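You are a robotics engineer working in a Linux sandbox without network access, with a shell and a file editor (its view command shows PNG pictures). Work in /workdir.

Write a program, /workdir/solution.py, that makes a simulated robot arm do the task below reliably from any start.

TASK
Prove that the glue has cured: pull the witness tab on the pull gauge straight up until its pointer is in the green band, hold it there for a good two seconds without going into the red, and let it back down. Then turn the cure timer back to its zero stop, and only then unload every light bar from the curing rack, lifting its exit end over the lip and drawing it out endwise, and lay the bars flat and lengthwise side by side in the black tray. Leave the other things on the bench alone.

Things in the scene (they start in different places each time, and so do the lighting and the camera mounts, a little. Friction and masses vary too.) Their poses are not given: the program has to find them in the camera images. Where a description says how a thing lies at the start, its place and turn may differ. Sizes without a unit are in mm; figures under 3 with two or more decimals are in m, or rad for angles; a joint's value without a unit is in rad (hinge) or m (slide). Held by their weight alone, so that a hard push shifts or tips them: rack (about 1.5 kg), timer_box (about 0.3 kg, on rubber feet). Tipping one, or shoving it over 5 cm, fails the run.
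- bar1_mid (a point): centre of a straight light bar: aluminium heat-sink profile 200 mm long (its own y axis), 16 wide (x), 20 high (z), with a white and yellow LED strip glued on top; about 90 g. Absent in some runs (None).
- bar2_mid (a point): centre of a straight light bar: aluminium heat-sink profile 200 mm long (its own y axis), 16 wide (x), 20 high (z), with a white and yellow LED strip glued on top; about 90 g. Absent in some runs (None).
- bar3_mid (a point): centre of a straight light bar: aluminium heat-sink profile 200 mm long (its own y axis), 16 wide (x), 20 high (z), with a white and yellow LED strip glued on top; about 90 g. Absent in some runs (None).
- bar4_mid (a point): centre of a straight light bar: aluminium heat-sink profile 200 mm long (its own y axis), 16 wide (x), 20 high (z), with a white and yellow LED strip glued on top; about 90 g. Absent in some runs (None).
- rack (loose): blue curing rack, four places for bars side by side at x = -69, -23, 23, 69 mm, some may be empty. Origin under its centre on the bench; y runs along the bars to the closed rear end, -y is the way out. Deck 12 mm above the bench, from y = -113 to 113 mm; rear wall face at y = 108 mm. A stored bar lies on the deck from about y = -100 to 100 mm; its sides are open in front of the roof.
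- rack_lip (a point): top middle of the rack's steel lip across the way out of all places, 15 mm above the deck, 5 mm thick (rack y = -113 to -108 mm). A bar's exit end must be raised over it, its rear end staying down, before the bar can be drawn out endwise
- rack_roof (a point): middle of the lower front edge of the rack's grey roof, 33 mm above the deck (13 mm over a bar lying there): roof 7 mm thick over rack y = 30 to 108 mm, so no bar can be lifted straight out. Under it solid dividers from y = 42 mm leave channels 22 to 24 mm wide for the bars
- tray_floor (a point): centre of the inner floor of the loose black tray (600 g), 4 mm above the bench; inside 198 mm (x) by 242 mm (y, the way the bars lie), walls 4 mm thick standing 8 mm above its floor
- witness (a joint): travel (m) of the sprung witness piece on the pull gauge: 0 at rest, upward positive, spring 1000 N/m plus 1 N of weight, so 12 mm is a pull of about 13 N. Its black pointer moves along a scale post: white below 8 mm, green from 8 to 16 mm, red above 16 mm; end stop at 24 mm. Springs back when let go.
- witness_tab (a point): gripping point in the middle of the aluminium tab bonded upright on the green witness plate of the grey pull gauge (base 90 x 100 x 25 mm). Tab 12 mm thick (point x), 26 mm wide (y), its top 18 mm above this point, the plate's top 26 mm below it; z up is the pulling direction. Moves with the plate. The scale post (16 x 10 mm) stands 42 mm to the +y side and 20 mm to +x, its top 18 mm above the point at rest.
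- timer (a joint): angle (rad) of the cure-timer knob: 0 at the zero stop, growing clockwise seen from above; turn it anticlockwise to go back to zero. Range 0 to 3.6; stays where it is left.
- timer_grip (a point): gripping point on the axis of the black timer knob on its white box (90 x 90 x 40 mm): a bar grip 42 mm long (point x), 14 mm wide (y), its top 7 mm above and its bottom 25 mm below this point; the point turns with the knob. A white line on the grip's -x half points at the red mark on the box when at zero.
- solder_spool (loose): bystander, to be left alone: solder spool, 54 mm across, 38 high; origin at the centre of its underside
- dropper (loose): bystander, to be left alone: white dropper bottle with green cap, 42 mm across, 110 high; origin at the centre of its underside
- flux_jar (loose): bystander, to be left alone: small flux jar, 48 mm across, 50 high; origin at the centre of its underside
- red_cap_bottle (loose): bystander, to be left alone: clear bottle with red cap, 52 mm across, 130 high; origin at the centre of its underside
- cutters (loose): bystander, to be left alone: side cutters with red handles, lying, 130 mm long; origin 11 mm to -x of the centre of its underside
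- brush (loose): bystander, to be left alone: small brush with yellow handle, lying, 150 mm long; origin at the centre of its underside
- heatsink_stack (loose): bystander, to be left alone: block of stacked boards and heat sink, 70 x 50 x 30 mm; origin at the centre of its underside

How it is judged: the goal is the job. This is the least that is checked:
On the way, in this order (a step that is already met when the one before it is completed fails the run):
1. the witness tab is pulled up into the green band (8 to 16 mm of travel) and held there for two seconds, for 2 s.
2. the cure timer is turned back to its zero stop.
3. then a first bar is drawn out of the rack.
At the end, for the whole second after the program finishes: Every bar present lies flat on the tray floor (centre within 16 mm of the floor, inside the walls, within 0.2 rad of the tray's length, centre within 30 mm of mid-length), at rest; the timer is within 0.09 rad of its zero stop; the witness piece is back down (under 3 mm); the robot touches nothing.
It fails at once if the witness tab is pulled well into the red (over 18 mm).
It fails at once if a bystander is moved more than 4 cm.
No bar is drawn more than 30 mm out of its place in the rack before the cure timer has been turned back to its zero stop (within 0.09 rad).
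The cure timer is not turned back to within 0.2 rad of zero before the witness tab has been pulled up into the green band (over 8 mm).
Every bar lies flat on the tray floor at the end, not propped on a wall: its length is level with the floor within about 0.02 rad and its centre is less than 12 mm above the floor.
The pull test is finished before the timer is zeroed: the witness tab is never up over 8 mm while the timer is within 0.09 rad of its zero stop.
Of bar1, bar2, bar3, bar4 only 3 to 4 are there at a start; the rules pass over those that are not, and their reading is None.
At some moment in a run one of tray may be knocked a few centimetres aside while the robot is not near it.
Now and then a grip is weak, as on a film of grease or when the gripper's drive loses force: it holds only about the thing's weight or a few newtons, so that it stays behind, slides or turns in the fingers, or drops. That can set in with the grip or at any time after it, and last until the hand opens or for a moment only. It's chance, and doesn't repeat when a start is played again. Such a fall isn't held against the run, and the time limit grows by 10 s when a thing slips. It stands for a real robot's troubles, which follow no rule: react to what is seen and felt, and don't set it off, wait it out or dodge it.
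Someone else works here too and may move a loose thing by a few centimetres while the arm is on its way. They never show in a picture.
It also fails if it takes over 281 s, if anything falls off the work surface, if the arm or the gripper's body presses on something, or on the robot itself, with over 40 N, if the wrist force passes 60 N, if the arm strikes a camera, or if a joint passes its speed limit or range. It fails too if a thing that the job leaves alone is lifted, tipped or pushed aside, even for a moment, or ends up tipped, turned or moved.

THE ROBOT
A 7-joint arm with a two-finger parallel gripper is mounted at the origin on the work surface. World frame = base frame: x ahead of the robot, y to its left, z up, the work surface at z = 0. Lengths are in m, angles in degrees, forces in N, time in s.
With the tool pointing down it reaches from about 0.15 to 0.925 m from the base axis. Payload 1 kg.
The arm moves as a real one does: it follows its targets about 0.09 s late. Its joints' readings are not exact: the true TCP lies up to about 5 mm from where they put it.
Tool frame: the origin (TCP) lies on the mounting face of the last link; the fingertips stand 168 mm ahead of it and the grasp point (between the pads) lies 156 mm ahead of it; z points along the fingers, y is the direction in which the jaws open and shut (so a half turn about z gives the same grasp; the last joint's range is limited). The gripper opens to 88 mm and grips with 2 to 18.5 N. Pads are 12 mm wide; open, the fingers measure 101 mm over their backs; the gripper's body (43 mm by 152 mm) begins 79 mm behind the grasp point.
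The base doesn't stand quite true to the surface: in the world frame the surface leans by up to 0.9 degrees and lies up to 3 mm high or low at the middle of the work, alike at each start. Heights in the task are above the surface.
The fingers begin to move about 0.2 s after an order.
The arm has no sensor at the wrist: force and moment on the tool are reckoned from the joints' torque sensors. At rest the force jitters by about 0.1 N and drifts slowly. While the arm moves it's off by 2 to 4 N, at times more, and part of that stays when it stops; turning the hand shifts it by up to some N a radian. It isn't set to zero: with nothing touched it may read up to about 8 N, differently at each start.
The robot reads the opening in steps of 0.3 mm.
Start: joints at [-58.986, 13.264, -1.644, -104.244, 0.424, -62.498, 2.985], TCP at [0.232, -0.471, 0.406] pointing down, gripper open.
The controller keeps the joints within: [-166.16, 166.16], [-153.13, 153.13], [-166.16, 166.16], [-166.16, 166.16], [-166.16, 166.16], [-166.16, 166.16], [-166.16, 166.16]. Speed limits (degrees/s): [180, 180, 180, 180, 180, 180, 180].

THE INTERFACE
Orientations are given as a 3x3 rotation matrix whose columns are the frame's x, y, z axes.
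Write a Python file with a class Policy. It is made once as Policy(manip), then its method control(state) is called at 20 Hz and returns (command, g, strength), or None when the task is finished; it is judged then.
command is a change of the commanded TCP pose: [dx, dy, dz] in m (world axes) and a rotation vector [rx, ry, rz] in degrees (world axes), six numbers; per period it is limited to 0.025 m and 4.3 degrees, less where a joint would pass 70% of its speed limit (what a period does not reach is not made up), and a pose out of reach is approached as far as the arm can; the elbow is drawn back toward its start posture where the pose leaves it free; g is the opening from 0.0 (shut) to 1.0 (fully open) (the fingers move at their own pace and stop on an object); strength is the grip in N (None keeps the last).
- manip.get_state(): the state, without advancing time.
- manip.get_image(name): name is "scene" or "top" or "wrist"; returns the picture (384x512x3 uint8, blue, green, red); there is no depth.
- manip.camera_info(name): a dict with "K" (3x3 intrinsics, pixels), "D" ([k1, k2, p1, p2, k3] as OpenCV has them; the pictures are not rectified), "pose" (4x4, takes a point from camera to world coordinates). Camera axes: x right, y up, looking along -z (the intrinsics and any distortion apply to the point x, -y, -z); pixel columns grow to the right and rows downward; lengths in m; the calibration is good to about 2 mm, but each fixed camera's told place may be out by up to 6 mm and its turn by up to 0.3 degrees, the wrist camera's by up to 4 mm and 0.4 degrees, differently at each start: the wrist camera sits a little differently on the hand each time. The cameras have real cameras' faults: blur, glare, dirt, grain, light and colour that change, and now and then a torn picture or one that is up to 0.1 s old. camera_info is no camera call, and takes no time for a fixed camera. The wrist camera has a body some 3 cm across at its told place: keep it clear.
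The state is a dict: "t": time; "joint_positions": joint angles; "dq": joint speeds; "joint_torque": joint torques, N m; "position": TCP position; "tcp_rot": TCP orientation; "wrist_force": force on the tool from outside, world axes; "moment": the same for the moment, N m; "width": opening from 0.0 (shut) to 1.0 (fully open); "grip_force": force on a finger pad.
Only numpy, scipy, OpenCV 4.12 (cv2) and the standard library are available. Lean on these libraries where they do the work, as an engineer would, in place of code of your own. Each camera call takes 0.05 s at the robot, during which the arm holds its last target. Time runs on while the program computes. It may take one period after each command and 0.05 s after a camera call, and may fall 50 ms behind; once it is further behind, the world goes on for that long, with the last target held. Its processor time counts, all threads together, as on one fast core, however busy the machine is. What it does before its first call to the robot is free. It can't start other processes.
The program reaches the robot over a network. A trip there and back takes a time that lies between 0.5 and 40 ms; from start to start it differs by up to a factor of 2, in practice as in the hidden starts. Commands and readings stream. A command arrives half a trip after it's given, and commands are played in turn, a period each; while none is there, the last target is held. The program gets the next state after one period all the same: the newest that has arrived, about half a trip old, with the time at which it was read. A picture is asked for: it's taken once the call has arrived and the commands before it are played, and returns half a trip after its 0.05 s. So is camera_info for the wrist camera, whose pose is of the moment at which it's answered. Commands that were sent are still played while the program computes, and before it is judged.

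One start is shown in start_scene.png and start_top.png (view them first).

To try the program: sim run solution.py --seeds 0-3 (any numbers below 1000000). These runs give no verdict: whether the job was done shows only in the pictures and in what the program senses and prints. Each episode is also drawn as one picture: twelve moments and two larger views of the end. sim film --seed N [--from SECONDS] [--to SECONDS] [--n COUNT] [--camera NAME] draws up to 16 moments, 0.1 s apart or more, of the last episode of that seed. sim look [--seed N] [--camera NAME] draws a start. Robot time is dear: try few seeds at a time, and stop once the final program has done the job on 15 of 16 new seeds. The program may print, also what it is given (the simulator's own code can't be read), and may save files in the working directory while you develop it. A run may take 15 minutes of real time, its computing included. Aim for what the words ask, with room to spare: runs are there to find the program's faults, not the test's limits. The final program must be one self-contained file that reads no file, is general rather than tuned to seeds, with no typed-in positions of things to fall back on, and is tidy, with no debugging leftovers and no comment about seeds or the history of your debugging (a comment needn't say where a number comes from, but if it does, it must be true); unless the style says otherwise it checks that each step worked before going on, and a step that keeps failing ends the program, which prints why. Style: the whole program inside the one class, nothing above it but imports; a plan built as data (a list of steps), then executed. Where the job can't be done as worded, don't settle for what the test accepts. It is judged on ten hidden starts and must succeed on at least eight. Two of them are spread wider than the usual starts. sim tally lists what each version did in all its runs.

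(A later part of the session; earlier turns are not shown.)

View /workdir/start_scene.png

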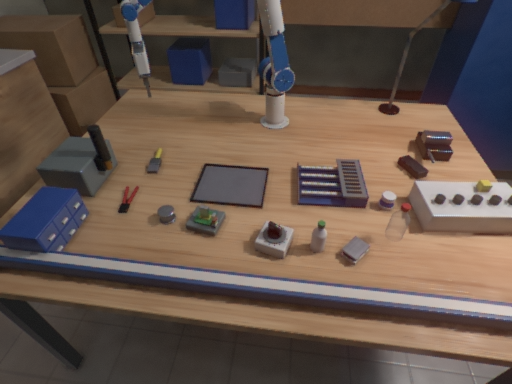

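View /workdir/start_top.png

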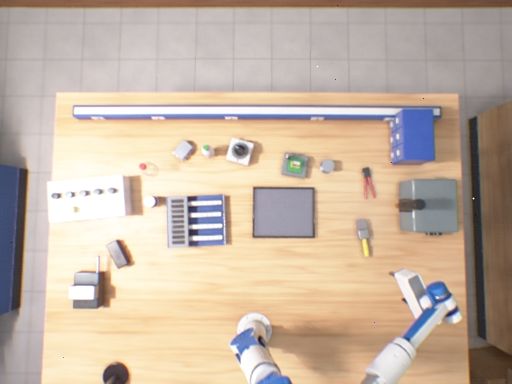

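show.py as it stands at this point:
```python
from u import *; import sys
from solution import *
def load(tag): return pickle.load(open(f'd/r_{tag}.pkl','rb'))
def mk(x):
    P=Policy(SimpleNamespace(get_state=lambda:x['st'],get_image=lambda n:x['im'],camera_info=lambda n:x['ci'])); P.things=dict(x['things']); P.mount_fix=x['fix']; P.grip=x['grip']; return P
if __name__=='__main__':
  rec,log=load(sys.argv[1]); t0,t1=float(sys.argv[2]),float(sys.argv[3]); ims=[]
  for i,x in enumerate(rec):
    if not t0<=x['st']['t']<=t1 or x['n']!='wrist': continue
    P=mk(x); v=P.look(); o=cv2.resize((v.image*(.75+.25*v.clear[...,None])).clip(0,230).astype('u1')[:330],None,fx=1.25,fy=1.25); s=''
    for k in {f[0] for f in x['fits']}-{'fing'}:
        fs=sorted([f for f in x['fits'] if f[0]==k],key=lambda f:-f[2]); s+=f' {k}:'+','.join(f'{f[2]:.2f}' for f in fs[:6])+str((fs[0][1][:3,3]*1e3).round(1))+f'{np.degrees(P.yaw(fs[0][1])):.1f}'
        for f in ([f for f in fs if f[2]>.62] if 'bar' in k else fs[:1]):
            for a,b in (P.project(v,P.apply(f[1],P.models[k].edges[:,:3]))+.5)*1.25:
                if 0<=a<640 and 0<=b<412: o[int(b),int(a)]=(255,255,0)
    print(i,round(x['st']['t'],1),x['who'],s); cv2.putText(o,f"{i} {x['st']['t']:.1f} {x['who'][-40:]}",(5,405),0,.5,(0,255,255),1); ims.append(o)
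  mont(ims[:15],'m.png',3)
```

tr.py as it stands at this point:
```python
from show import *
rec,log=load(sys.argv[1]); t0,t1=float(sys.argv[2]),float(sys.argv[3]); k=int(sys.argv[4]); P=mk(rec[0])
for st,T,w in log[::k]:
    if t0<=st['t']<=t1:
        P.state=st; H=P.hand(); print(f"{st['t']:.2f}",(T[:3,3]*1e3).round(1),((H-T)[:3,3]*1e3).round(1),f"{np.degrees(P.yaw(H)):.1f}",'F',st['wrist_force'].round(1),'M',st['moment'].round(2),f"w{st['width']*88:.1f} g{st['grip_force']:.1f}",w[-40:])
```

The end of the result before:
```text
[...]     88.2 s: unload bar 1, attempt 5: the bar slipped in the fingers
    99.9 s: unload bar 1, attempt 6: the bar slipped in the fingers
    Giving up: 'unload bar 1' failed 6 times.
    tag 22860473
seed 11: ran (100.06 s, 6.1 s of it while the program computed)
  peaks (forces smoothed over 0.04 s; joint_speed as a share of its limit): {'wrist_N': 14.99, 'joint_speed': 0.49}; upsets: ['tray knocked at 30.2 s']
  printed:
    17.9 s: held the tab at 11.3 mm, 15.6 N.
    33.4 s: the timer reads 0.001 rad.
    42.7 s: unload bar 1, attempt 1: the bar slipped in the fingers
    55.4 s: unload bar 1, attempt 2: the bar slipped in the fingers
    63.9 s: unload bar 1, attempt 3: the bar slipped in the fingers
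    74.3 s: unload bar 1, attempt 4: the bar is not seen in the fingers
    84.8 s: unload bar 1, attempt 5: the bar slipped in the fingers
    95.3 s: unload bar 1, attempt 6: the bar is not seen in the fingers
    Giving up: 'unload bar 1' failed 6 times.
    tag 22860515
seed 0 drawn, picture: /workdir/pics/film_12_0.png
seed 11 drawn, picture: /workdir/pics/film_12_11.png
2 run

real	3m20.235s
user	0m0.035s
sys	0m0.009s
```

```bash
cd /workdir; python3 show.py 22860473 34 68; python3 tr.py 22860473 11 19 6;python3 tr.py 22860473 26 34 5; python3 tr.py 22860473 40 45.5 2
```

View /workdir/m.png

```text
10 34.6 zero_timer/overlook/look  knob:0.94[ 668.1 -128.6   -2.6]-14.0 timer:0.93,0.44,0.39[ 668.2 -128.5   -2.6]-14.9
11 37.1 count_bars/overlook/look  rack:0.98,0.66,0.45[503.2 190.5   2.2]-5.9 bar end:1.00,1.00,1.00,1.00[434.3 196.5  14.1]-5.9
12 37.9 unload_bar/overlook/look  rack:0.98,0.70,0.46[503.3 190.3   2.5]-5.9 bar end:1.00,1.00,1.00,1.00[434.3 196.5  14.3]-5.8
13 40.0 unload_bar/draw_out/line_up/look  rack:0.94,0.93,0.50,0.20[502.  191.3   2.7]-6.0 bar end:1.00[432.9 197.4  14.8]-6.0
14 43.8 unload_bar/draw_out/check_grip/look  bar end:1.00,1.00,0.97[433.2 199.   28.8]-5.8
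15 47.1 unload_bar/find_stray/look  bar:1.00,1.00,1.00,1.00,0.87,0.87[437.  200.3  14.8]-6.2 tray:0.61,0.59,0.00,0.00[481.4 -40.5  -0. ]-6.2
16 48.6 unload_bar/overlook/look  rack:0.98,0.68,0.49[503.3 191.1   2.7]-6.0 bar end:1.00,1.00,1.00,1.00,0.94,0.94[436.8 199.   14.7]-6.1
17 51.5 unload_bar/draw_out/line_up/look  rack:0.83,0.80,0.65,0.31[502.8 188.5   2.5]-4.8 bar end:1.00[570.1 182.9  14.2]-6.2
18 55.4 unload_bar/draw_out/check_grip/look  bar end:1.00,1.00,0.99[572.8 184.4  28.8]-4.8
19 58.2 unload_bar/find_stray/look  bar:1.00,1.00,1.00,1.00,0.87,0.84[526.  189.6  12.3]-6.0 tray:0.53,0.00,0.00,0.00[486.6 -43.1  -0. ]-6.3
20 59.6 unload_bar/overlook/look  rack:0.98,0.68,0.46[503.2 189.7   1.9]-5.9 bar end:1.00,1.00,1.00,1.00,0.96,0.94[436.6 197.6  13.7]-6.0
21 61.9 unload_bar/draw_out/line_up/look  rack:0.83,0.81,0.81,0.53[502.6 189.3   1.9]-4.7 bar end:1.00[574.6 184.6  13.7]-3.5
22 65.8 unload_bar/draw_out/check_grip/look  bar end:1.00,1.00,1.00[572.6 186.   28.2]-4.9
11.18 [668.4  44.6  54.6] [-0.3 -0.2  0.1] 81.3 F [-1.9 -3.6 -3.5] M [-0.67  0.17  0.2 ] w36.0 g0.0 pull_test/take/felt
11.47 [668.4  44.6  54.6] [-0.5 -0.2 -0. ] 81.3 F [-2.1 -3.5 -4.3] M [-0.68  0.18  0.22] w36.0 g0.0 pull_test/take/jaws/wait
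11.78 [668.4  44.6  54.6] [ 0.  -0.2  0.3] 81.3 F [-2.1 -3.4 -4.2] M [-0.67  0.17  0.22] w11.9 g18.5 pull_test/take/jaws/wait
12.14 [668.4  44.6  57.3] [ 0.  -0.2 -2.2] 81.3 F [-1.6 -3.6 -5.8] M [-0.71  0.01  0.23] w11.9 g18.5 pull_test/move
12.44 [668.4  44.6  60.9] [ 0.  -0.2 -2.7] 81.3 F [ -0.7  -2.9 -10.3] M [-0.66 -0.28  0.22] w11.9 g18.5 pull_test/move
12.74 [668.4  44.6  64.5] [ 0.  -0.2 -2.5] 81.3 F [  1.3  -3.3 -14.3] M [-0.71 -0.63  0.2 ] w11.9 g18.5 pull_test/move
13.04 [668.4  44.6  66.6] [ 0.  -0.2 -1.3] 81.3 F [  1.5  -4.4 -17.3] M [-0.92 -0.71  0.24] w11.9 g18.5 pull_test/move/wait
13.34 [668.4  44.6  66.6] [ 0.1 -0.2 -0.5] 81.3 F [ -1.3  -4.4 -18. ] M [-0.94 -0.25  0.24] w11.9 g18.5 pull_test/felt
13.71 [668.4  44.6  66.6] [ 0.1 -0.2 -0.2] 81.3 F [ -3.9  -4.4 -18.3] M [-0.9   0.23  0.23] w11.9 g18.5 pull_test/felt
14.01 [668.4  44.6  66.6] [ 0.1 -0.2 -0.1] 81.3 F [ -5.8  -3.9 -18.3] M [-0.82  0.58  0.24] w11.9 g18.5 pull_test/felt
14.31 [668.4  44.6  66.6] [ 0.1 -0.2 -0.1] 81.3 F [ -7.2  -3.9 -18.3] M [-0.79  0.88  0.24] w11.9 g18.5 pull_test/felt
14.61 [668.4  44.6  66.6] [ 0.1 -0.2 -0.2] 81.3 F [ -6.2  -4.1 -18.1] M [-0.85  0.77  0.25] w11.9 g18.5 pull_test/felt
14.91 [668.4  44.6  66.6] [ 0.  -0.3  0.6] 81.3 F [ -3.8  -3.7 -19.3] M [-0.81  0.45  0.23] w11.9 g18.5 pull_test/felt
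15.21 [668.4  44.6  66.6] [ 0.  -0.3  0.9] 81.3 F [ -2.1  -3.6 -19.6] M [-0.76  0.17  0.25] w11.9 g18.5 pull_test/felt
15.51 [668.4  44.6  66.6] [-0.  -0.3  0.9] 81.3 F [ -0.9  -3.5 -19.6] M [-0.75 -0.04  0.26] w11.9 g18.5 pull_test/felt
15.81 [668.4  44.6  66.6] [-0.1 -0.3  1.1] 81.3 F [  2.1  -3.3 -19.8] M [-0.67 -0.59  0.24] w11.9 g18.5 pull_test/felt
16.11 [668.4  44.6  66.6] [-0.  -0.3  1.3] 81.3 F [  1.4  -2.5 -19.9] M [-0.55 -0.53  0.22] w11.9 g18.5 pull_test/felt
16.41 [668.4  44.6  66.6] [ 0.  -0.3  0.5] 81.3 F [ -0.3  -2.5 -18.1] M [-0.55 -0.29  0.25] w11.9 g18.5 pull_test/felt
16.77 [668.4  44.6  64.5] [ 0.  -0.3  1.9] 81.3 F [ -1.3  -2.6 -17.4] M [-0.54 -0.13  0.23] w11.9 g18.5 pull_test/move
17.07 [668.4  44.6  60.9] [ 0.1 -0.2  2.4] 81.3 F [ -5.1  -3.2 -12.3] M [-0.59  0.65  0.26] w11.9 g18.5 pull_test/move
17.37 [668.4  44.6  57.3] [ 0.1 -0.2  2.8] 81.3 F [-6.4 -4.  -9.1] M [-0.75  0.97  0.28] w11.9 g18.5 pull_test/move
17.67 [667.3  44.7  54.6] [ 1.2 -0.2  2.3] 81.3 F [-7.6 -4.9 -7. ] M [-0.92  1.21  0.36] w11.9 g18.5 pull_test/jaws/wait
17.97 [667.3  44.7  54.6] [ 3.3 -0.5  2.1] 81.3 F [-2.7 -4.3 -4.2] M [-0.79  0.28  0.23] w22.0 g0.0 pull_test/jaws/wait
18.27 [667.3  44.7  54.6] [ 2.3 -0.5  2. ] 81.3 F [-1.9 -3.9 -4.3] M [-0.78  0.13  0.22] w36.0 g0.0 pull_test/jaws/wait
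18.63 [667.3  44.7  92.6] [ -2.2  -0.5 -27.1] 81.3 F [-2.1 -3.3 -7.7] M [-0.68  0.06  0.18] w36.0 g0.0 pull_test/rise/move
18.93 [667.3  44.7 138.1] [  0.1  -0.5 -15.2] 81.3 F [-1.3 -4.  -6.2] M [-0.81 -0.07  0.2 ] w36.0 g0.0 pull_test/rise/move
26.00 [ 666.1 -131.6  102.6] [-0.7 -0.3  0.1] -99.7 F [ 4.1  1.5 -1.5] M [ 0.28 -0.64  0.15] w36.0 g0.0 zero_timer/take/move/wait
26.25 [ 666.1 -131.6   97.1] [ 0.2 -0.5  3.3] -99.7 F [ 3.5  1.3 -2.1] M [ 0.24 -0.5   0.12] w36.0 g0.0 zero_timer/take/move
26.50 [ 666.1 -131.6   91. ] [ 0.3 -0.5  4.6] -99.7 F [ 2.4  0.9 -2.1] M [ 0.2  -0.33  0.09] w36.0 g0.0 zero_timer/take/move
26.75 [ 666.1 -131.6   85. ] [ 0.1 -0.5  3.9] -99.7 F [ 3.6  0.6 -3.2] M [ 0.17 -0.46  0.11] w36.0 g0.0 zero_timer/take/move
27.00 [ 666.1 -131.6   78.9] [ 0.1 -0.5  3.7] -99.7 F [ 3.   1.7 -2.7] M [ 0.33 -0.43  0.12] w36.0 g0.0 zero_timer/take/move
27.25 [ 666.1 -131.6   72.8] [ 0.1 -0.5  3.7] -99.7 F [ 4.4  2.1 -3.4] M [ 0.46 -0.57  0.19] w36.0 g0.0 zero_timer/take/move
27.50 [ 666.1 -131.6   68.6] [ 0.1 -0.5  1.9] -99.7 F [ 4.1  2.3 -2.7] M [ 0.43 -0.59  0.18] w36.0 g0.0 zero_timer/take/wait
27.75 [ 666.1 -131.6   68.6] [-0.1 -0.5 -0.2] -99.7 F [ 3.4  2.  -2.6] M [ 0.4  -0.48  0.16] w36.0 g0.0 zero_timer/take/felt
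28.00 [ 666.1 -131.6   68.6] [-0.2 -0.4 -0.7] -99.7 F [ 2.9  2.2 -2.7] M [ 0.43 -0.38  0.15] w36.0 g0.0 zero_timer/take/jaws/wait
28.25 [ 666.1 -131.6   68.6] [ 0.  -0.5  0.2] -99.7 F [ 3.   2.2 -3.9] M [ 0.46 -0.34  0.16] w17.3 g0.0 zero_timer/take/jaws/wait
28.50 [ 666.1 -131.6   68.6] [-0.2 -0.4  0.2] -99.7 F [ 2.6  2.  -3.8] M [ 0.45 -0.3   0.15] w14.0 g18.4 zero_timer/felt
28.75 [ 666.1 -131.6   68.6] [-0.2 -0.5  0.1] -99.7 F [0.3 3.  0.6] M [0.61 0.1  0.16] w14.0 g18.4 zero_timer/felt
29.00 [ 666.1 -131.6   68.6] [-0.2 -0.5  0.1] -99.7 F [-0.6  3.5  2.9] M [0.7  0.37 0.15] w14.0 g18.4 zero_timer/felt
29.25 [ 666.1 -131.6   68.6] [-0.1 -0.5  0.1] -97.7 F [-1.1  3.1  3.1] M [0.6  0.39 0.07] w14.0 g18.5 zero_timer/move
29.50 [ 666.1 -131.6   68.6] [-0.  -0.5  0.1] -88.6 F [-1.7  3.3  3.9] M [0.59 0.54 0.05] w14.0 g18.5 zero_timer/move
29.75 [ 666.1 -131.6   68.6] [ 0.1 -0.5  0.1] -78.8 F [-1.9  4.6  4.2] M [0.81 0.6  0.09] w14.0 g18.5 zero_timer/move
30.00 [ 666.1 -131.6   68.6] [ 0.1 -0.5  0.2] -69.0 F [-3.   4.5  4.6] M [0.78 0.72 0.09] w14.0 g18.5 zero_timer/move
30.25 [ 666.1 -131.6   68.6] [ 0.2 -0.5  0.2] -59.3 F [-4.2  4.6  4.9] M [0.78 0.9  0.09] w14.0 g18.5 zero_timer/move
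30.50 [ 666.1 -131.6   68.6] [ 0.6 -0.5  0.2] -49.5 F [-3.   4.2  3.9] M [0.68 0.73 0.05] w14.0 g18.5 zero_timer/move
30.75 [ 666.1 -131.6   68.6] [ 0.9 -0.6  0.2] -39.7 F [-5.7  4.6  5.1] M [0.74 1.11 0.12] w14.0 g18.5 zero_timer/move
31.00 [ 666.1 -131.6   68.6] [ 0.9 -0.5  0.2] -29.9 F [-5.   3.   4.2] M [0.46 0.97 0.02] w14.0 g18.5 zero_timer/move
31.25 [ 666.1 -131.6   68.6] [ 1.  -0.5  0.2] -23.6 F [-4.4  2.6  3.4] M [0.33 0.9  0.05] w14.0 g18.5 zero_timer/move
31.50 [ 666.1 -131.6   68.6] [ 0.9 -0.4  0.3] -20.9 F [-3.4  2.5  2.4] M [0.28 0.7  0.07] w14.0 g18.5 zero_timer/move
31.75 [ 666.1 -131.6   68.6] [ 0.9 -0.4  0.3] -18.2 F [-3.5  2.5  1.3] M [0.28 0.68 0.08] w14.0 g18.5 zero_timer/move
32.00 [ 666.1 -131.6   68.6] [ 0.9 -0.4  0.2] -15.5 F [-3.4  2.8  2.7] M [0.37 0.7  0.06] w14.0 g18.5 zero_timer/move
32.25 [ 666.1 -131.6   68.6] [ 0.9 -0.4  0.2] -13.4 F [-4.4  2.5  3.6] M [ 0.32  0.86 -0.05] w14.0 g18.6 zero_timer/move/wait
32.50 [ 666.1 -131.6   65.2] [ 0.9 -0.4  3.6] -13.3 F [-4.8  3.   4.2] M [ 0.38  0.9  -0.06] w14.0 g18.6 zero_timer/jaws/wait
32.75 [ 666.1 -131.6   65.2] [ 0.7 -0.7  1.9] -13.1 F [-3.   0.3  2.8] M [-0.07  0.6   0.16] w24.1 g2.6 zero_timer/jaws/wait
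33.00 [ 666.1 -131.6   65.2] [-0.1 -4.9  1.9] -13.4 F [-5.2 -0.2  2.9] M [-0.1   0.99  0.25] w36.0 g2.9 zero_timer/jaws/wait
33.25 [ 666.1 -131.6   83.9] [ -0.4  -1.8 -16.4] -13.3 F [-2.2  1.6 -4.5] M [0.06 0.47 0.13] w36.0 g0.0 zero_timer/rise/move
33.50 [ 666.1 -131.6  128.8] [  0.3   1.6 -25.1] -13.0 F [-2.1  3.1 -6.7] M [0.24 0.55 0.18] w36.0 g0.0 zero_timer/rise/move
33.75 [ 660.9 -130.4  140.8] [ 6.4 -0.5 -1.6] -13.1 F [-1.6  2.5 -6.3] M [0.15 0.45 0.13] w36.0 g0.0 zero_timer/overlook/travel/move
34.00 [ 622.3 -121.4  146.2] [24.6 -5.8 -3.8] -13.1 F [ 1.   1.1 -5.2] M [ 0.   -0.01  0.01] w46.3 g0.0 zero_timer/overlook/travel/move
40.02 [434.7 197.3  90.7] [ 0.2 -0.3  2.5] -95.9 F [ 3.9  3.4 -3.2] M [ 0.66 -0.56  0.23] w36.0 g0.0 unload_bar/draw_out/pick/take/move
40.31 [435.  197.3  81.9] [ 0.  -1.1 10.4] -95.9 F [ 3.2  3.5 -3. ] M [ 0.68 -0.41  0.22] w36.0 g0.0 unload_bar/draw_out/pick/take/move
40.41 [435.4 197.2  71.3] [-0.9 -1.5 15. ] -96.0 F [ 2.9  3.  -2. ] M [ 0.55 -0.46  0.18] w36.0 g0.0 unload_bar/draw_out/pick/take/move
40.51 [435.7 197.1  62.4] [-0.6 -1.  13.1] -96.0 F [ 2.   1.8 -2.5] M [ 0.37 -0.27  0.11] w36.0 g0.0 unload_bar/draw_out/pick/take/move
40.61 [435.7 197.1  60.7] [-0.2 -1.   4.3] -96.0 F [ 4.3  3.2 -3.6] M [ 0.63 -0.65  0.18] w36.0 g0.0 unload_bar/draw_out/pick/take/move/wait
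40.71 [435.7 197.1  60.7] [-0.  -1.3 -0.6] -96.1 F [ 2.8  2.4 -2.3] M [ 0.46 -0.47  0.14] w36.0 g0.0 unload_bar/draw_out/pick/take/move/wait
40.81 [435.6 197.1  58.8] [ 0.1 -1.2  1.1] -96.0 F [ 3.   2.6 -2.4] M [ 0.5  -0.45  0.11] w36.0 g0.0 unload_bar/draw_out/pick/take/move
40.91 [435.4 197.2  56.3] [ 0.6 -0.7  3.5] -96.0 F [ 2.1  2.  -2.6] M [ 0.39 -0.32  0.09] w36.0 g0.0 unload_bar/draw_out/pick/take/move
41.01 [435.2 197.2  53.9] [1.6 0.2 5. ] -95.9 F [ 2.   1.7 -2.5] M [ 0.33 -0.31  0.09] w36.0 g0.0 unload_bar/draw_out/pick/take/move
41.11 [435.  197.2  51.4] [1.2 0.1 4.8] -95.9 F [ 3.3  2.2 -2.9] M [ 0.43 -0.49  0.11] w36.0 g0.0 unload_bar/draw_out/pick/take/move
41.21 [434.8 197.2  48.9] [ 0.8 -0.2  4.3] -95.9 F [ 4.2  1.9 -3.6] M [ 0.43 -0.66  0.13] w36.0 g0.0 unload_bar/draw_out/pick/take/move
41.31 [434.6 197.2  46.5] [ 0.6 -0.3  4. ] -95.9 F [ 4.3  1.6 -2.9] M [ 0.31 -0.68  0.11] w36.0 g0.0 unload_bar/draw_out/pick/take/move
41.41 [434.4 197.3  44. ] [ 0.5 -0.4  3.9] -95.9 F [ 4.2  2.5 -2.9] M [ 0.46 -0.66  0.15] w36.0 g0.0 unload_bar/draw_out/pick/take/move
41.51 [434.2 197.3  41.5] [ 0.4 -0.4  3.8] -96.0 F [ 3.3  2.8 -3.6] M [ 0.53 -0.5   0.14] w36.0 g0.0 unload_bar/draw_out/pick/take/move
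41.61 [434.  197.3  39.1] [ 0.4 -0.5  3.8] -96.0 F [ 3.9  2.9 -3.3] M [ 0.56 -0.6   0.15] w36.0 g0.0 unload_bar/draw_out/pick/take/move
41.71 [433.8 197.3  36.6] [ 0.4 -0.5  3.8] -96.0 F [ 3.1  3.  -3.5] M [ 0.61 -0.47  0.15] w36.0 g0.0 unload_bar/draw_out/pick/take/move
41.81 [433.7 197.3  34.7] [ 0.3 -0.5  3.1] -96.0 F [ 3.4  2.5 -3.5] M [ 0.48 -0.51  0.12] w36.0 g0.0 unload_bar/draw_out/pick/take/move
41.91 [433.7 197.3  34.7] [ 0.  -0.5  0.9] -96.0 F [ 3.9  2.3 -3.2] M [ 0.43 -0.62  0.14] w36.0 g0.0 unload_bar/draw_out/pick/take/wait
42.01 [433.7 197.3  34.7] [-0.1 -0.5  0.2] -96.0 F [ 3.8  1.8 -3. ] M [ 0.37 -0.6   0.12] w36.0 g0.0 unload_bar/draw_out/pick/take/wait
42.11 [433.7 197.3  34.7] [-0.  -0.4  0.2] -96.0 F [ 3.8  1.7 -3.2] M [ 0.37 -0.61  0.13] w36.0 g0.0 unload_bar/draw_out/pick/take/felt
42.21 [433.7 197.3  34.7] [-0.  -0.4  0.2] -96.0 F [ 4.1  2.  -3.5] M [ 0.37 -0.62  0.12] w36.0 g0.0 unload_bar/draw_out/pick/take/felt
42.31 [433.7 197.3  34.7] [ 0.  -0.4  0.2] -96.0 F [ 4.   1.7 -3.5] M [ 0.33 -0.6   0.11] w36.0 g0.0 unload_bar/draw_out/pick/take/jaws/wait
42.41 [433.7 197.3  34.7] [ 0.1 -0.4  0.2] -96.0 F [ 4.   1.7 -3.5] M [ 0.35 -0.59  0.12] w36.0 g0.0 unload_bar/draw_out/pick/take/jaws/wait
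42.51 [433.7 197.3  34.7] [ 0.  -0.5  0.1] -96.0 F [ 3.9  1.5 -3.4] M [ 0.33 -0.6   0.12] w32.8 g0.0 unload_bar/draw_out/pick/take/jaws/wait
42.61 [433.7 197.3  34.7] [-0.3 -0.6  0.1] -96.0 F [ 1.9  1.4 -2.3] M [ 0.31 -0.42  0.12] w17.3 g0.1 unload_bar/draw_out/pick/take/jaws/wait
42.71 [433.7 197.3  34.7] [ 0.  -0.6  0.1] -96.0 F [ 3.9  1.9 -1.4] M [ 0.41 -0.6   0.14] w16.0 g18.3 unload_bar/draw_out/pick/take/jaws/wait
42.81 [433.7 197.4  35.2] [ 0.  -0.7 -0.4] -96.0 F [ 3.9  2.1 -2. ] M [ 0.42 -0.56  0.13] w16.0 g18.3 unload_bar/draw_out/carry/move
42.91 [433.7 197.9  37.1] [ 0.1 -1.1 -2.3] -96.0 F [ 4.1  1.9 -5.1] M [ 0.41 -0.62  0.13] w16.0 g18.2 unload_bar/draw_out/carry/move
43.01 [433.6 198.3  39. ] [-0.1 -0.9 -3. ] -96.0 F [ 3.4  1.8 -5.8] M [ 0.41 -0.51  0.13] w16.0 g18.2 unload_bar/draw_out/carry/move
43.11 [433.6 198.7  41. ] [-0.2 -1.1 -2.8] -96.0 F [ 3.3  1.3 -6.2] M [ 0.31 -0.46  0.13] w16.0 g18.2 unload_bar/draw_out/carry/move
43.21 [433.6 199.2  42.9] [-0.5 -1.2 -2.7] -96.0 F [ 3.7  1.7 -7.2] M [ 0.5  -0.44  0.16] w16.0 g18.2 unload_bar/draw_out/carry/move
43.31 [433.6 199.6  44.8] [-0.9 -1.3 -2.7] -96.0 F [ 4.1  2.  -6.9] M [ 0.58 -0.48  0.2 ] w16.0 g18.2 unload_bar/draw_out/carry/move
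43.41 [433.6 200.   46.7] [-0.9 -1.3 -2.7] -95.9 F [ 3.1  2.3 -8. ] M [ 0.63 -0.31  0.17] w16.0 g18.2 unload_bar/draw_out/carry/move
43.51 [433.6 200.3  48.1] [-0.5 -1.  -2. ] -96.0 F [ 2.7  2.1 -7.4] M [ 0.63 -0.23  0.17] w16.0 g18.2 unload_bar/draw_out/carry/move
43.61 [433.6 200.3  48.1] [-0.3 -0.4 -0.2] -95.9 F [ 2.5  1.2 -7.3] M [ 0.54 -0.19  0.17] w16.0 g18.2 unload_bar/draw_out/carry/move/wait
43.71 [433.6 200.3  48.1] [-0.3  0.   0.3] -95.9 F [ 2.5  1.6 -7.3] M [ 0.55 -0.14  0.14] w16.0 g18.2 unload_bar/draw_out/carry/move/wait
43.81 [433.6 200.3  47.7] [-0.2 -0.2  0.8] -95.9 F [ 2.2  1.5 -6.9] M [ 0.61 -0.14  0.18] w16.0 g18.2 back_off/move
43.97 [433.6 200.3  45.7] [ 0.2 -0.7  2.9] -96.0 F [ 2.4  1.8 -6.6] M [ 0.58 -0.18  0.17] w16.0 g18.2 back_off/move
44.07 [433.6 200.3  43.8] [ 0.8 -0.7  4.5] -96.0 F [ 1.8  1.  -6.4] M [ 0.44 -0.03  0.16] w16.0 g18.2 back_off/move
44.17 [433.6 200.3  41.8] [ 0.9 -0.1  4.5] -96.0 F [ 2.1  1.5 -5.5] M [ 0.49 -0.07  0.18] w16.0 g18.2 back_off/move
44.27 [433.6 200.3  39.9] [ 0.7 -0.2  4. ] -96.0 F [ 2.   1.3 -4. ] M [ 0.45 -0.15  0.22] w16.0 g18.2 back_off/move
44.37 [433.6 200.3  38. ] [ 0.5 -0.4  3.6] -96.0 F [ 1.4  1.5 -3.6] M [ 0.56 -0.04  0.25] w16.0 g18.2 back_off/move
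44.47 [433.6 200.3  36. ] [ 0.6 -0.4  3.5] -96.0 F [ 2.3  1.7 -3.7] M [ 0.59 -0.25  0.23] w15.8 g18.2 back_off/move
44.57 [433.6 200.3  34.1] [ 0.8 -0.4  3.4] -96.0 F [ 2.4  1.8 -3.1] M [ 0.55 -0.26  0.2 ] w15.8 g18.3 back_off/move
44.67 [433.6 200.3  32.1] [ 0.7 -0.5  3.3] -96.0 F [ 2.7  1.9 -2.6] M [ 0.58 -0.33  0.18] w15.8 g18.4 back_off/move
44.77 [433.6 200.3  35. ] [ 1.  -0.5 -0.3] -96.0 F [ 0.3  2.4 10.6] M [0.37 0.26 0.1 ] w15.8 g18.5 back_off/jaws/wait
44.87 [433.6 200.3  35. ] [ 0.9 -0.5 -0.2] -96.0 F [ 2.5  1.5 -2.2] M [ 0.46 -0.23  0.16] w15.8 g18.4 back_off/jaws/wait
44.97 [433.6 200.3  35. ] [ 0.7 -0.4 -0.2] -96.0 F [ 3.3  1.8 -2.4] M [ 0.56 -0.41  0.2 ] w15.8 g18.4 back_off/jaws/wait
45.07 [433.6 200.3  35. ] [-0.1 -0.5 -0.5] -96.0 F [ 3.3  1.6 -4.3] M [ 0.41 -0.38  0.19] w24.3 g0.0 back_off/jaws/wait
45.17 [433.6 200.3  35. ] [-0.3 -0.6 -0.4] -96.0 F [ 3.2  1.2 -4.6] M [ 0.4  -0.39  0.17] w27.4 g0.0 back_off/jaws/wait
45.27 [433.6 200.3  35. ] [-0.1 -0.5 -0.1] -96.0 F [ 3.2  1.3 -4.8] M [ 0.42 -0.36  0.17] w27.7 g0.0 back_off/jaws/wait
45.37 [433.6 200.3  40.8] [-0.1 -0.5 -5.6] -96.0 F [ 3.1  1.3 -5.3] M [ 0.46 -0.29  0.17] w27.7 g0.0 back_off/rise/move
45.47 [433.6 200.3  54.1] [ -1.1  -1.1 -16.3] -96.0 F [ 3.5  1.2 -6.8] M [ 0.5  -0.31  0.19] w27.7 g0.0 back_off/rise/move
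```

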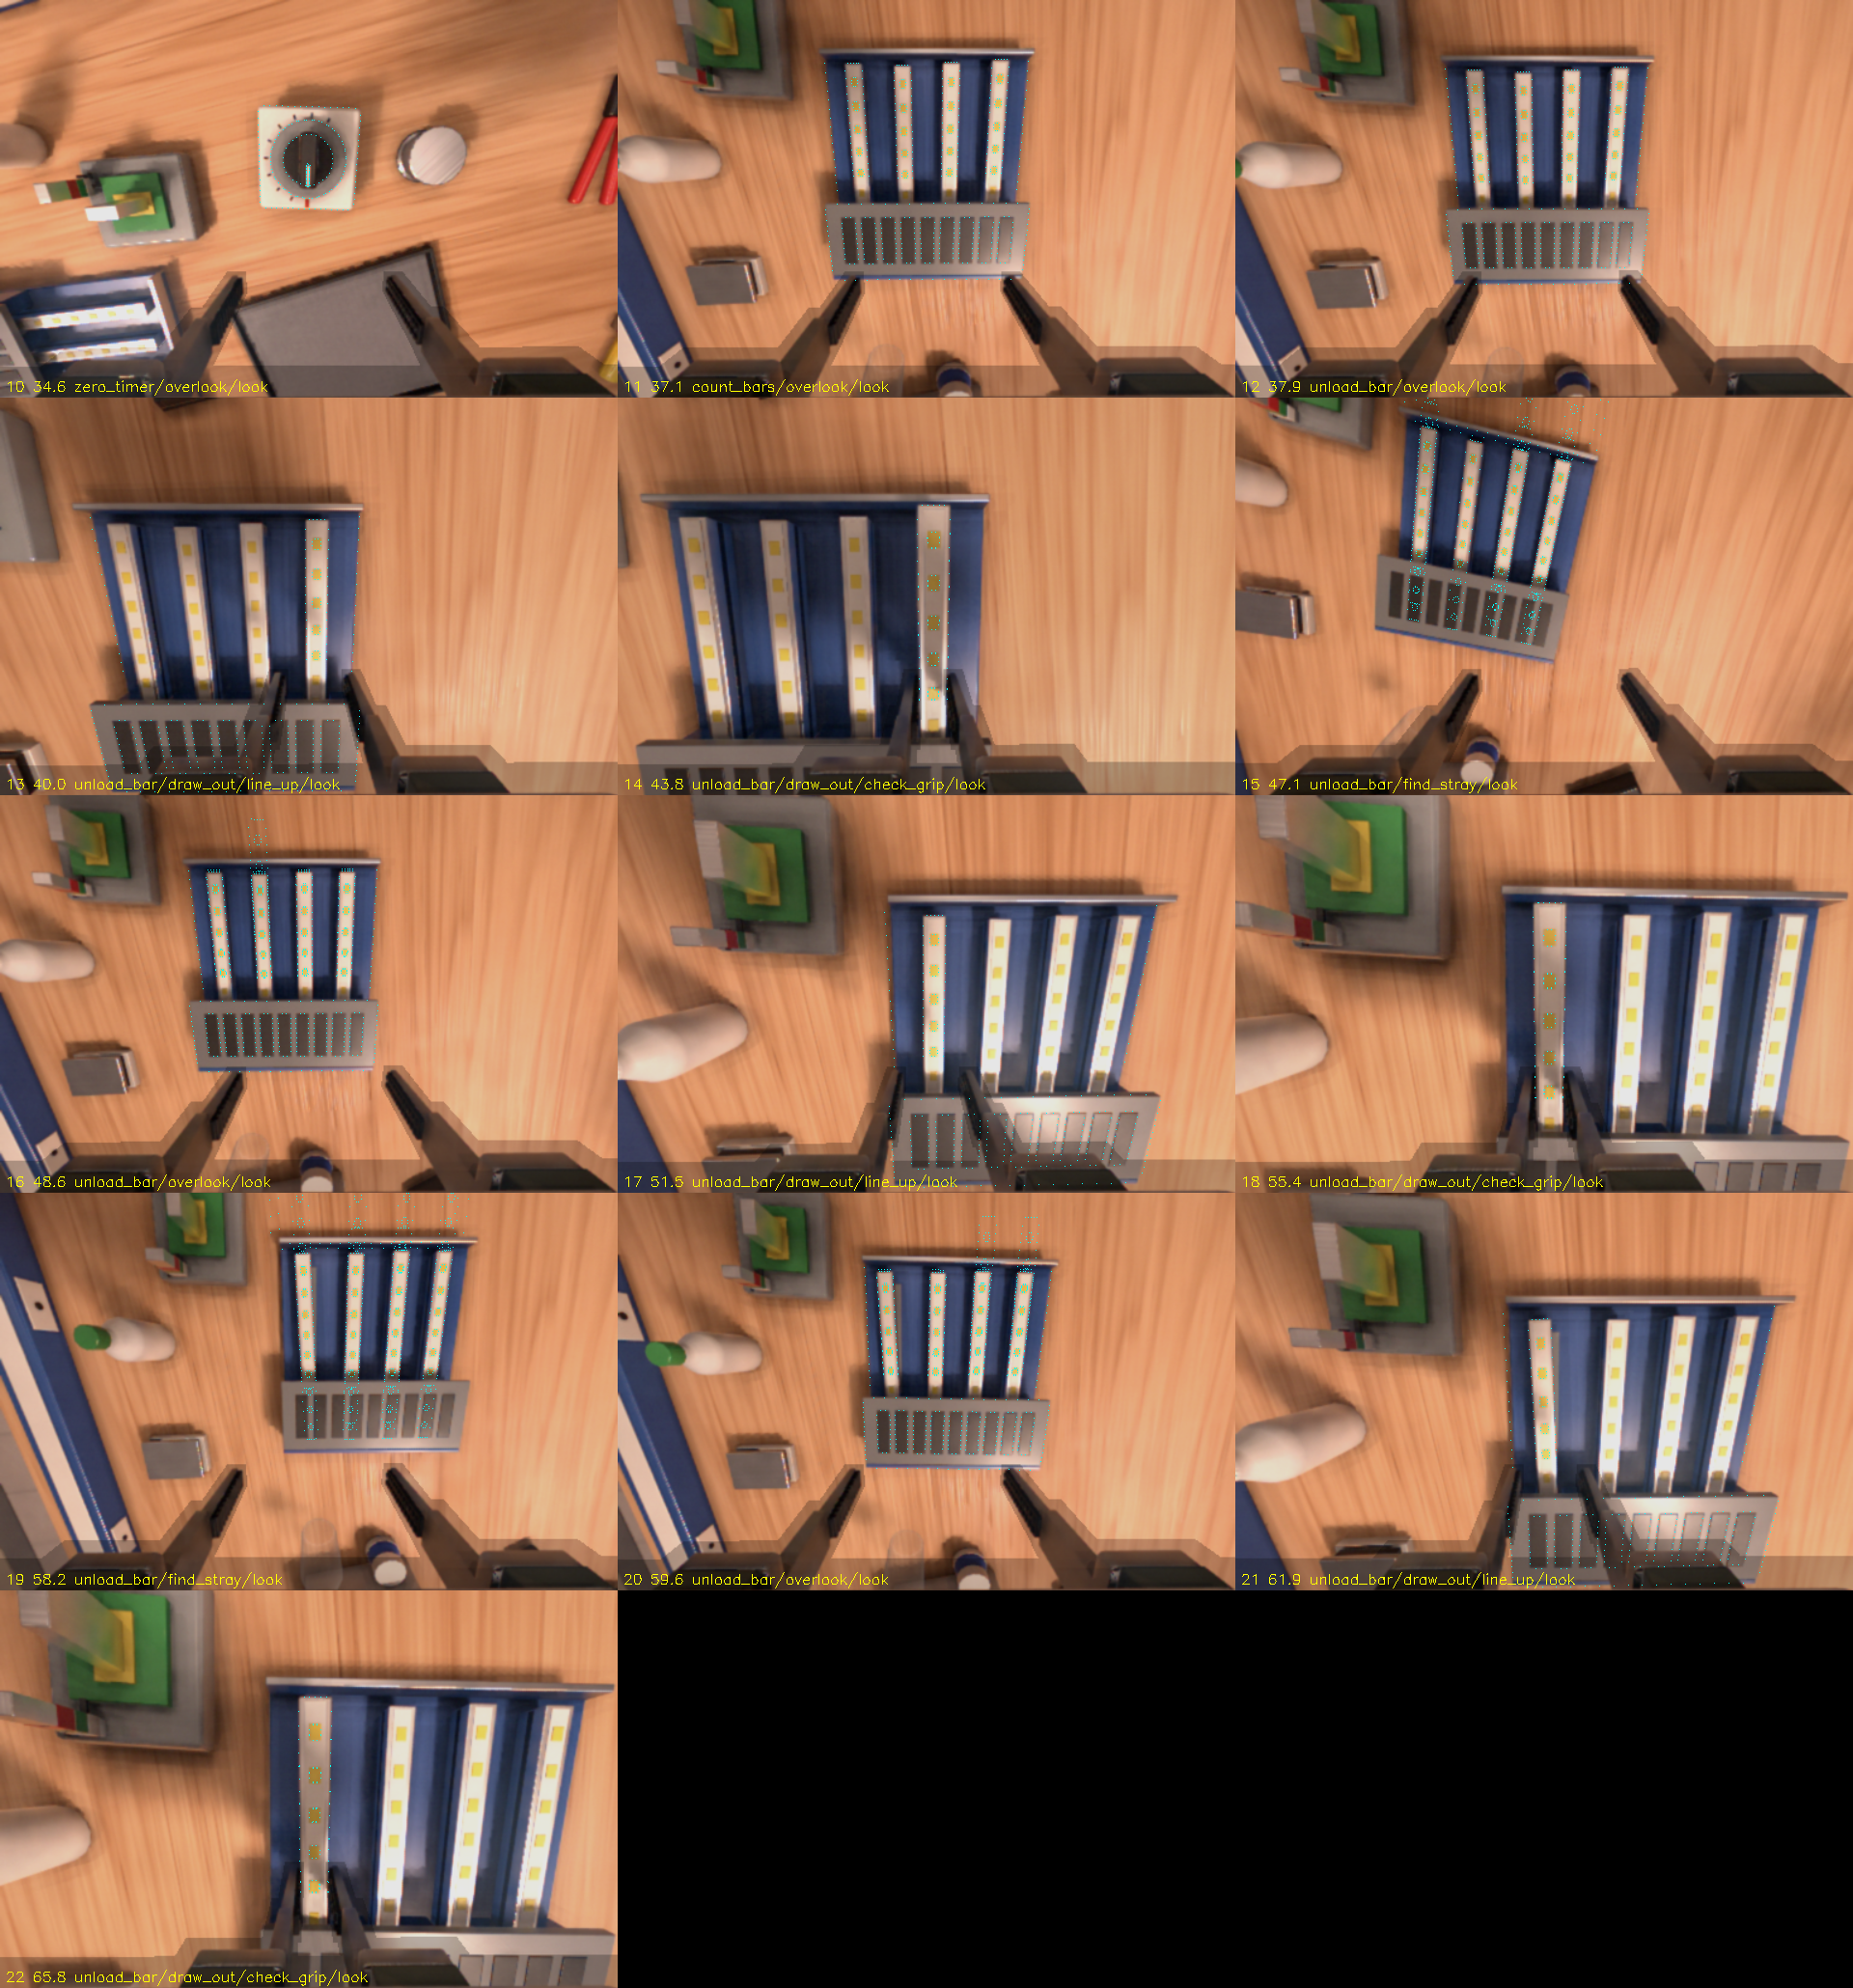

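```bash
cd /workdir; cat > t_h.py <<'E'
from show import *
for t in sys.argv[1:]:
  rec,log=load(t)
  for x in rec:
    if 'check_grip' in x['who']:
        P=mk(x); E=P.hand()@x['grip']; R=x['things']['rack']
        print(round(x['st']['t'],1),'exp pitch',round(np.degrees(E[2,1]),2),[(round(float(f[2]),2),(P.within(E,f[1])[:3,3]*1e3).round(1).tolist(),round(float(np.degrees(P.within(E,f[1])[2,1])),2)) for f in x['fits'] if f[0]=='bar end'][:3], (P.apply(P.within(R,E),[0,.1,0])*1e3).round(1))
E
python3 t_h.py 22860473 22860515; python3 show.py 22860515 60 80
```

View /workdir/m.png

```text
43.8 exp pitch -6.7 [(1.0, [-0.1, 1.1, 0.3], 1.7), (0.97, [-0.1, 1.0, -0.3], 0.95), (1.0, [-0.1, 1.2, 0.7], 2.28)] [-69.2  98.6  14.2]
55.4 exp pitch -6.66 [(1.0, [0.8, 1.3, 0.6], 1.68), (1.0, [0.8, 1.2, 0.1], 0.97), (0.99, [0.8, 1.4, 1.1], 2.26)] [69.3 99.7 14.3]
65.8 exp pitch -6.66 [(1.0, [0.7, 0.9, 0.6], 1.76), (1.0, [0.7, 0.8, -0.1], 0.84), (1.0, [0.6, 1.0, 1.0], 2.32)] [ 69.3 100.9  14.3]
77.3 exp pitch -6.66 [(1.0, [0.7, 1.4, 0.3], 1.95), (1.0, [0.7, 1.3, -0.0], 1.49), (0.99, [0.7, 1.4, 0.5], 2.33)] [ 69.3 102.7  14.3]
88.2 exp pitch -6.7 [(0.99, [0.3, 1.2, 1.8], 2.34), (0.99, [0.2, 1.0, 1.1], 1.58), (0.99, [0.3, 1.4, 2.4], 3.21)] [ 69.4 103.5  14. ]
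99.9 exp pitch -6.71 [(0.99, [0.6, 1.3, 0.3], 1.47), (0.99, [0.6, 1.2, -0.1], 0.88), (0.99, [0.6, 1.4, 0.5], 1.87)] [ 69.5 104.6  14. ]
42.7 exp pitch -6.59 [(0.99, [-0.1, 0.7, 0.7], 1.69), (0.99, [-0.1, 0.6, 0.5], 1.22), (0.99, [-0.1, 0.8, 1.0], 2.1)] [-68.7 102.   15.2]
53.5 exp pitch -6.62 [(0.97, [-0.3, 0.4, 0.1], 0.98), (0.96, [-0.3, 0.2, -0.6], -0.06), (0.97, [-0.3, 0.6, 0.8], 1.71)] [-69.1 104.4  14.7]
55.4 exp pitch -9.41 [(0.82, [-0.4, 1.5, -0.6], 3.64)] [-68.5  10.8  14.4]
63.9 exp pitch -0.07 [(0.83, [0.1, 24.2, -0.3], 3.06), (0.83, [0.1, 24.5, -0.3], 3.76)] [-67.   14.6  62.6]
74.3 exp pitch -0.05 [] [-66.4  13.6  62.7]
74.3 exp pitch -0.05 [] [-66.4  13.6  62.7]
84.8 exp pitch -0.08 [(0.87, [0.2, 22.5, 0.6], 1.65), (0.76, [0.2, 20.2, 0.8], -2.88), (0.83, [0.2, 24.9, 0.0], 5.97)] [-66.7  13.9  62.5]
95.3 exp pitch -0.07 [] [-66.7  14.   62.5]
95.3 exp pitch -0.07 [] [-66.7  14.   62.5]
22 63.9 unload_bar/move_stray/check_grip/look  bar end:0.83,0.83[401.4 198.7  65.1]-6.2
23 68.5 unload_bar/find_stray/look  tray:0.00,0.00,0.00,0.00[ 353.8 -150.8    0. ]2.0 bar:1.00,1.00,0.96,0.90,0.88,0.86[497.2 248.9  16.8]-5.6
24 70.3 unload_bar/move_stray/look  bar end:0.84[398.9 174.5  25.3]-6.6
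25 74.3 unload_bar/move_stray/check_grip/look 
26 74.3 unload_bar/move_stray/check_grip/look 
27 78.8 unload_bar/find_stray/look  tray:0.00,0.00,0.00,0.00[ 353.8 -150.8    0. ]2.0 bar:1.00,1.00,0.96,0.91,0.90,0.88[497.3 249.   16.5]-5.8
```

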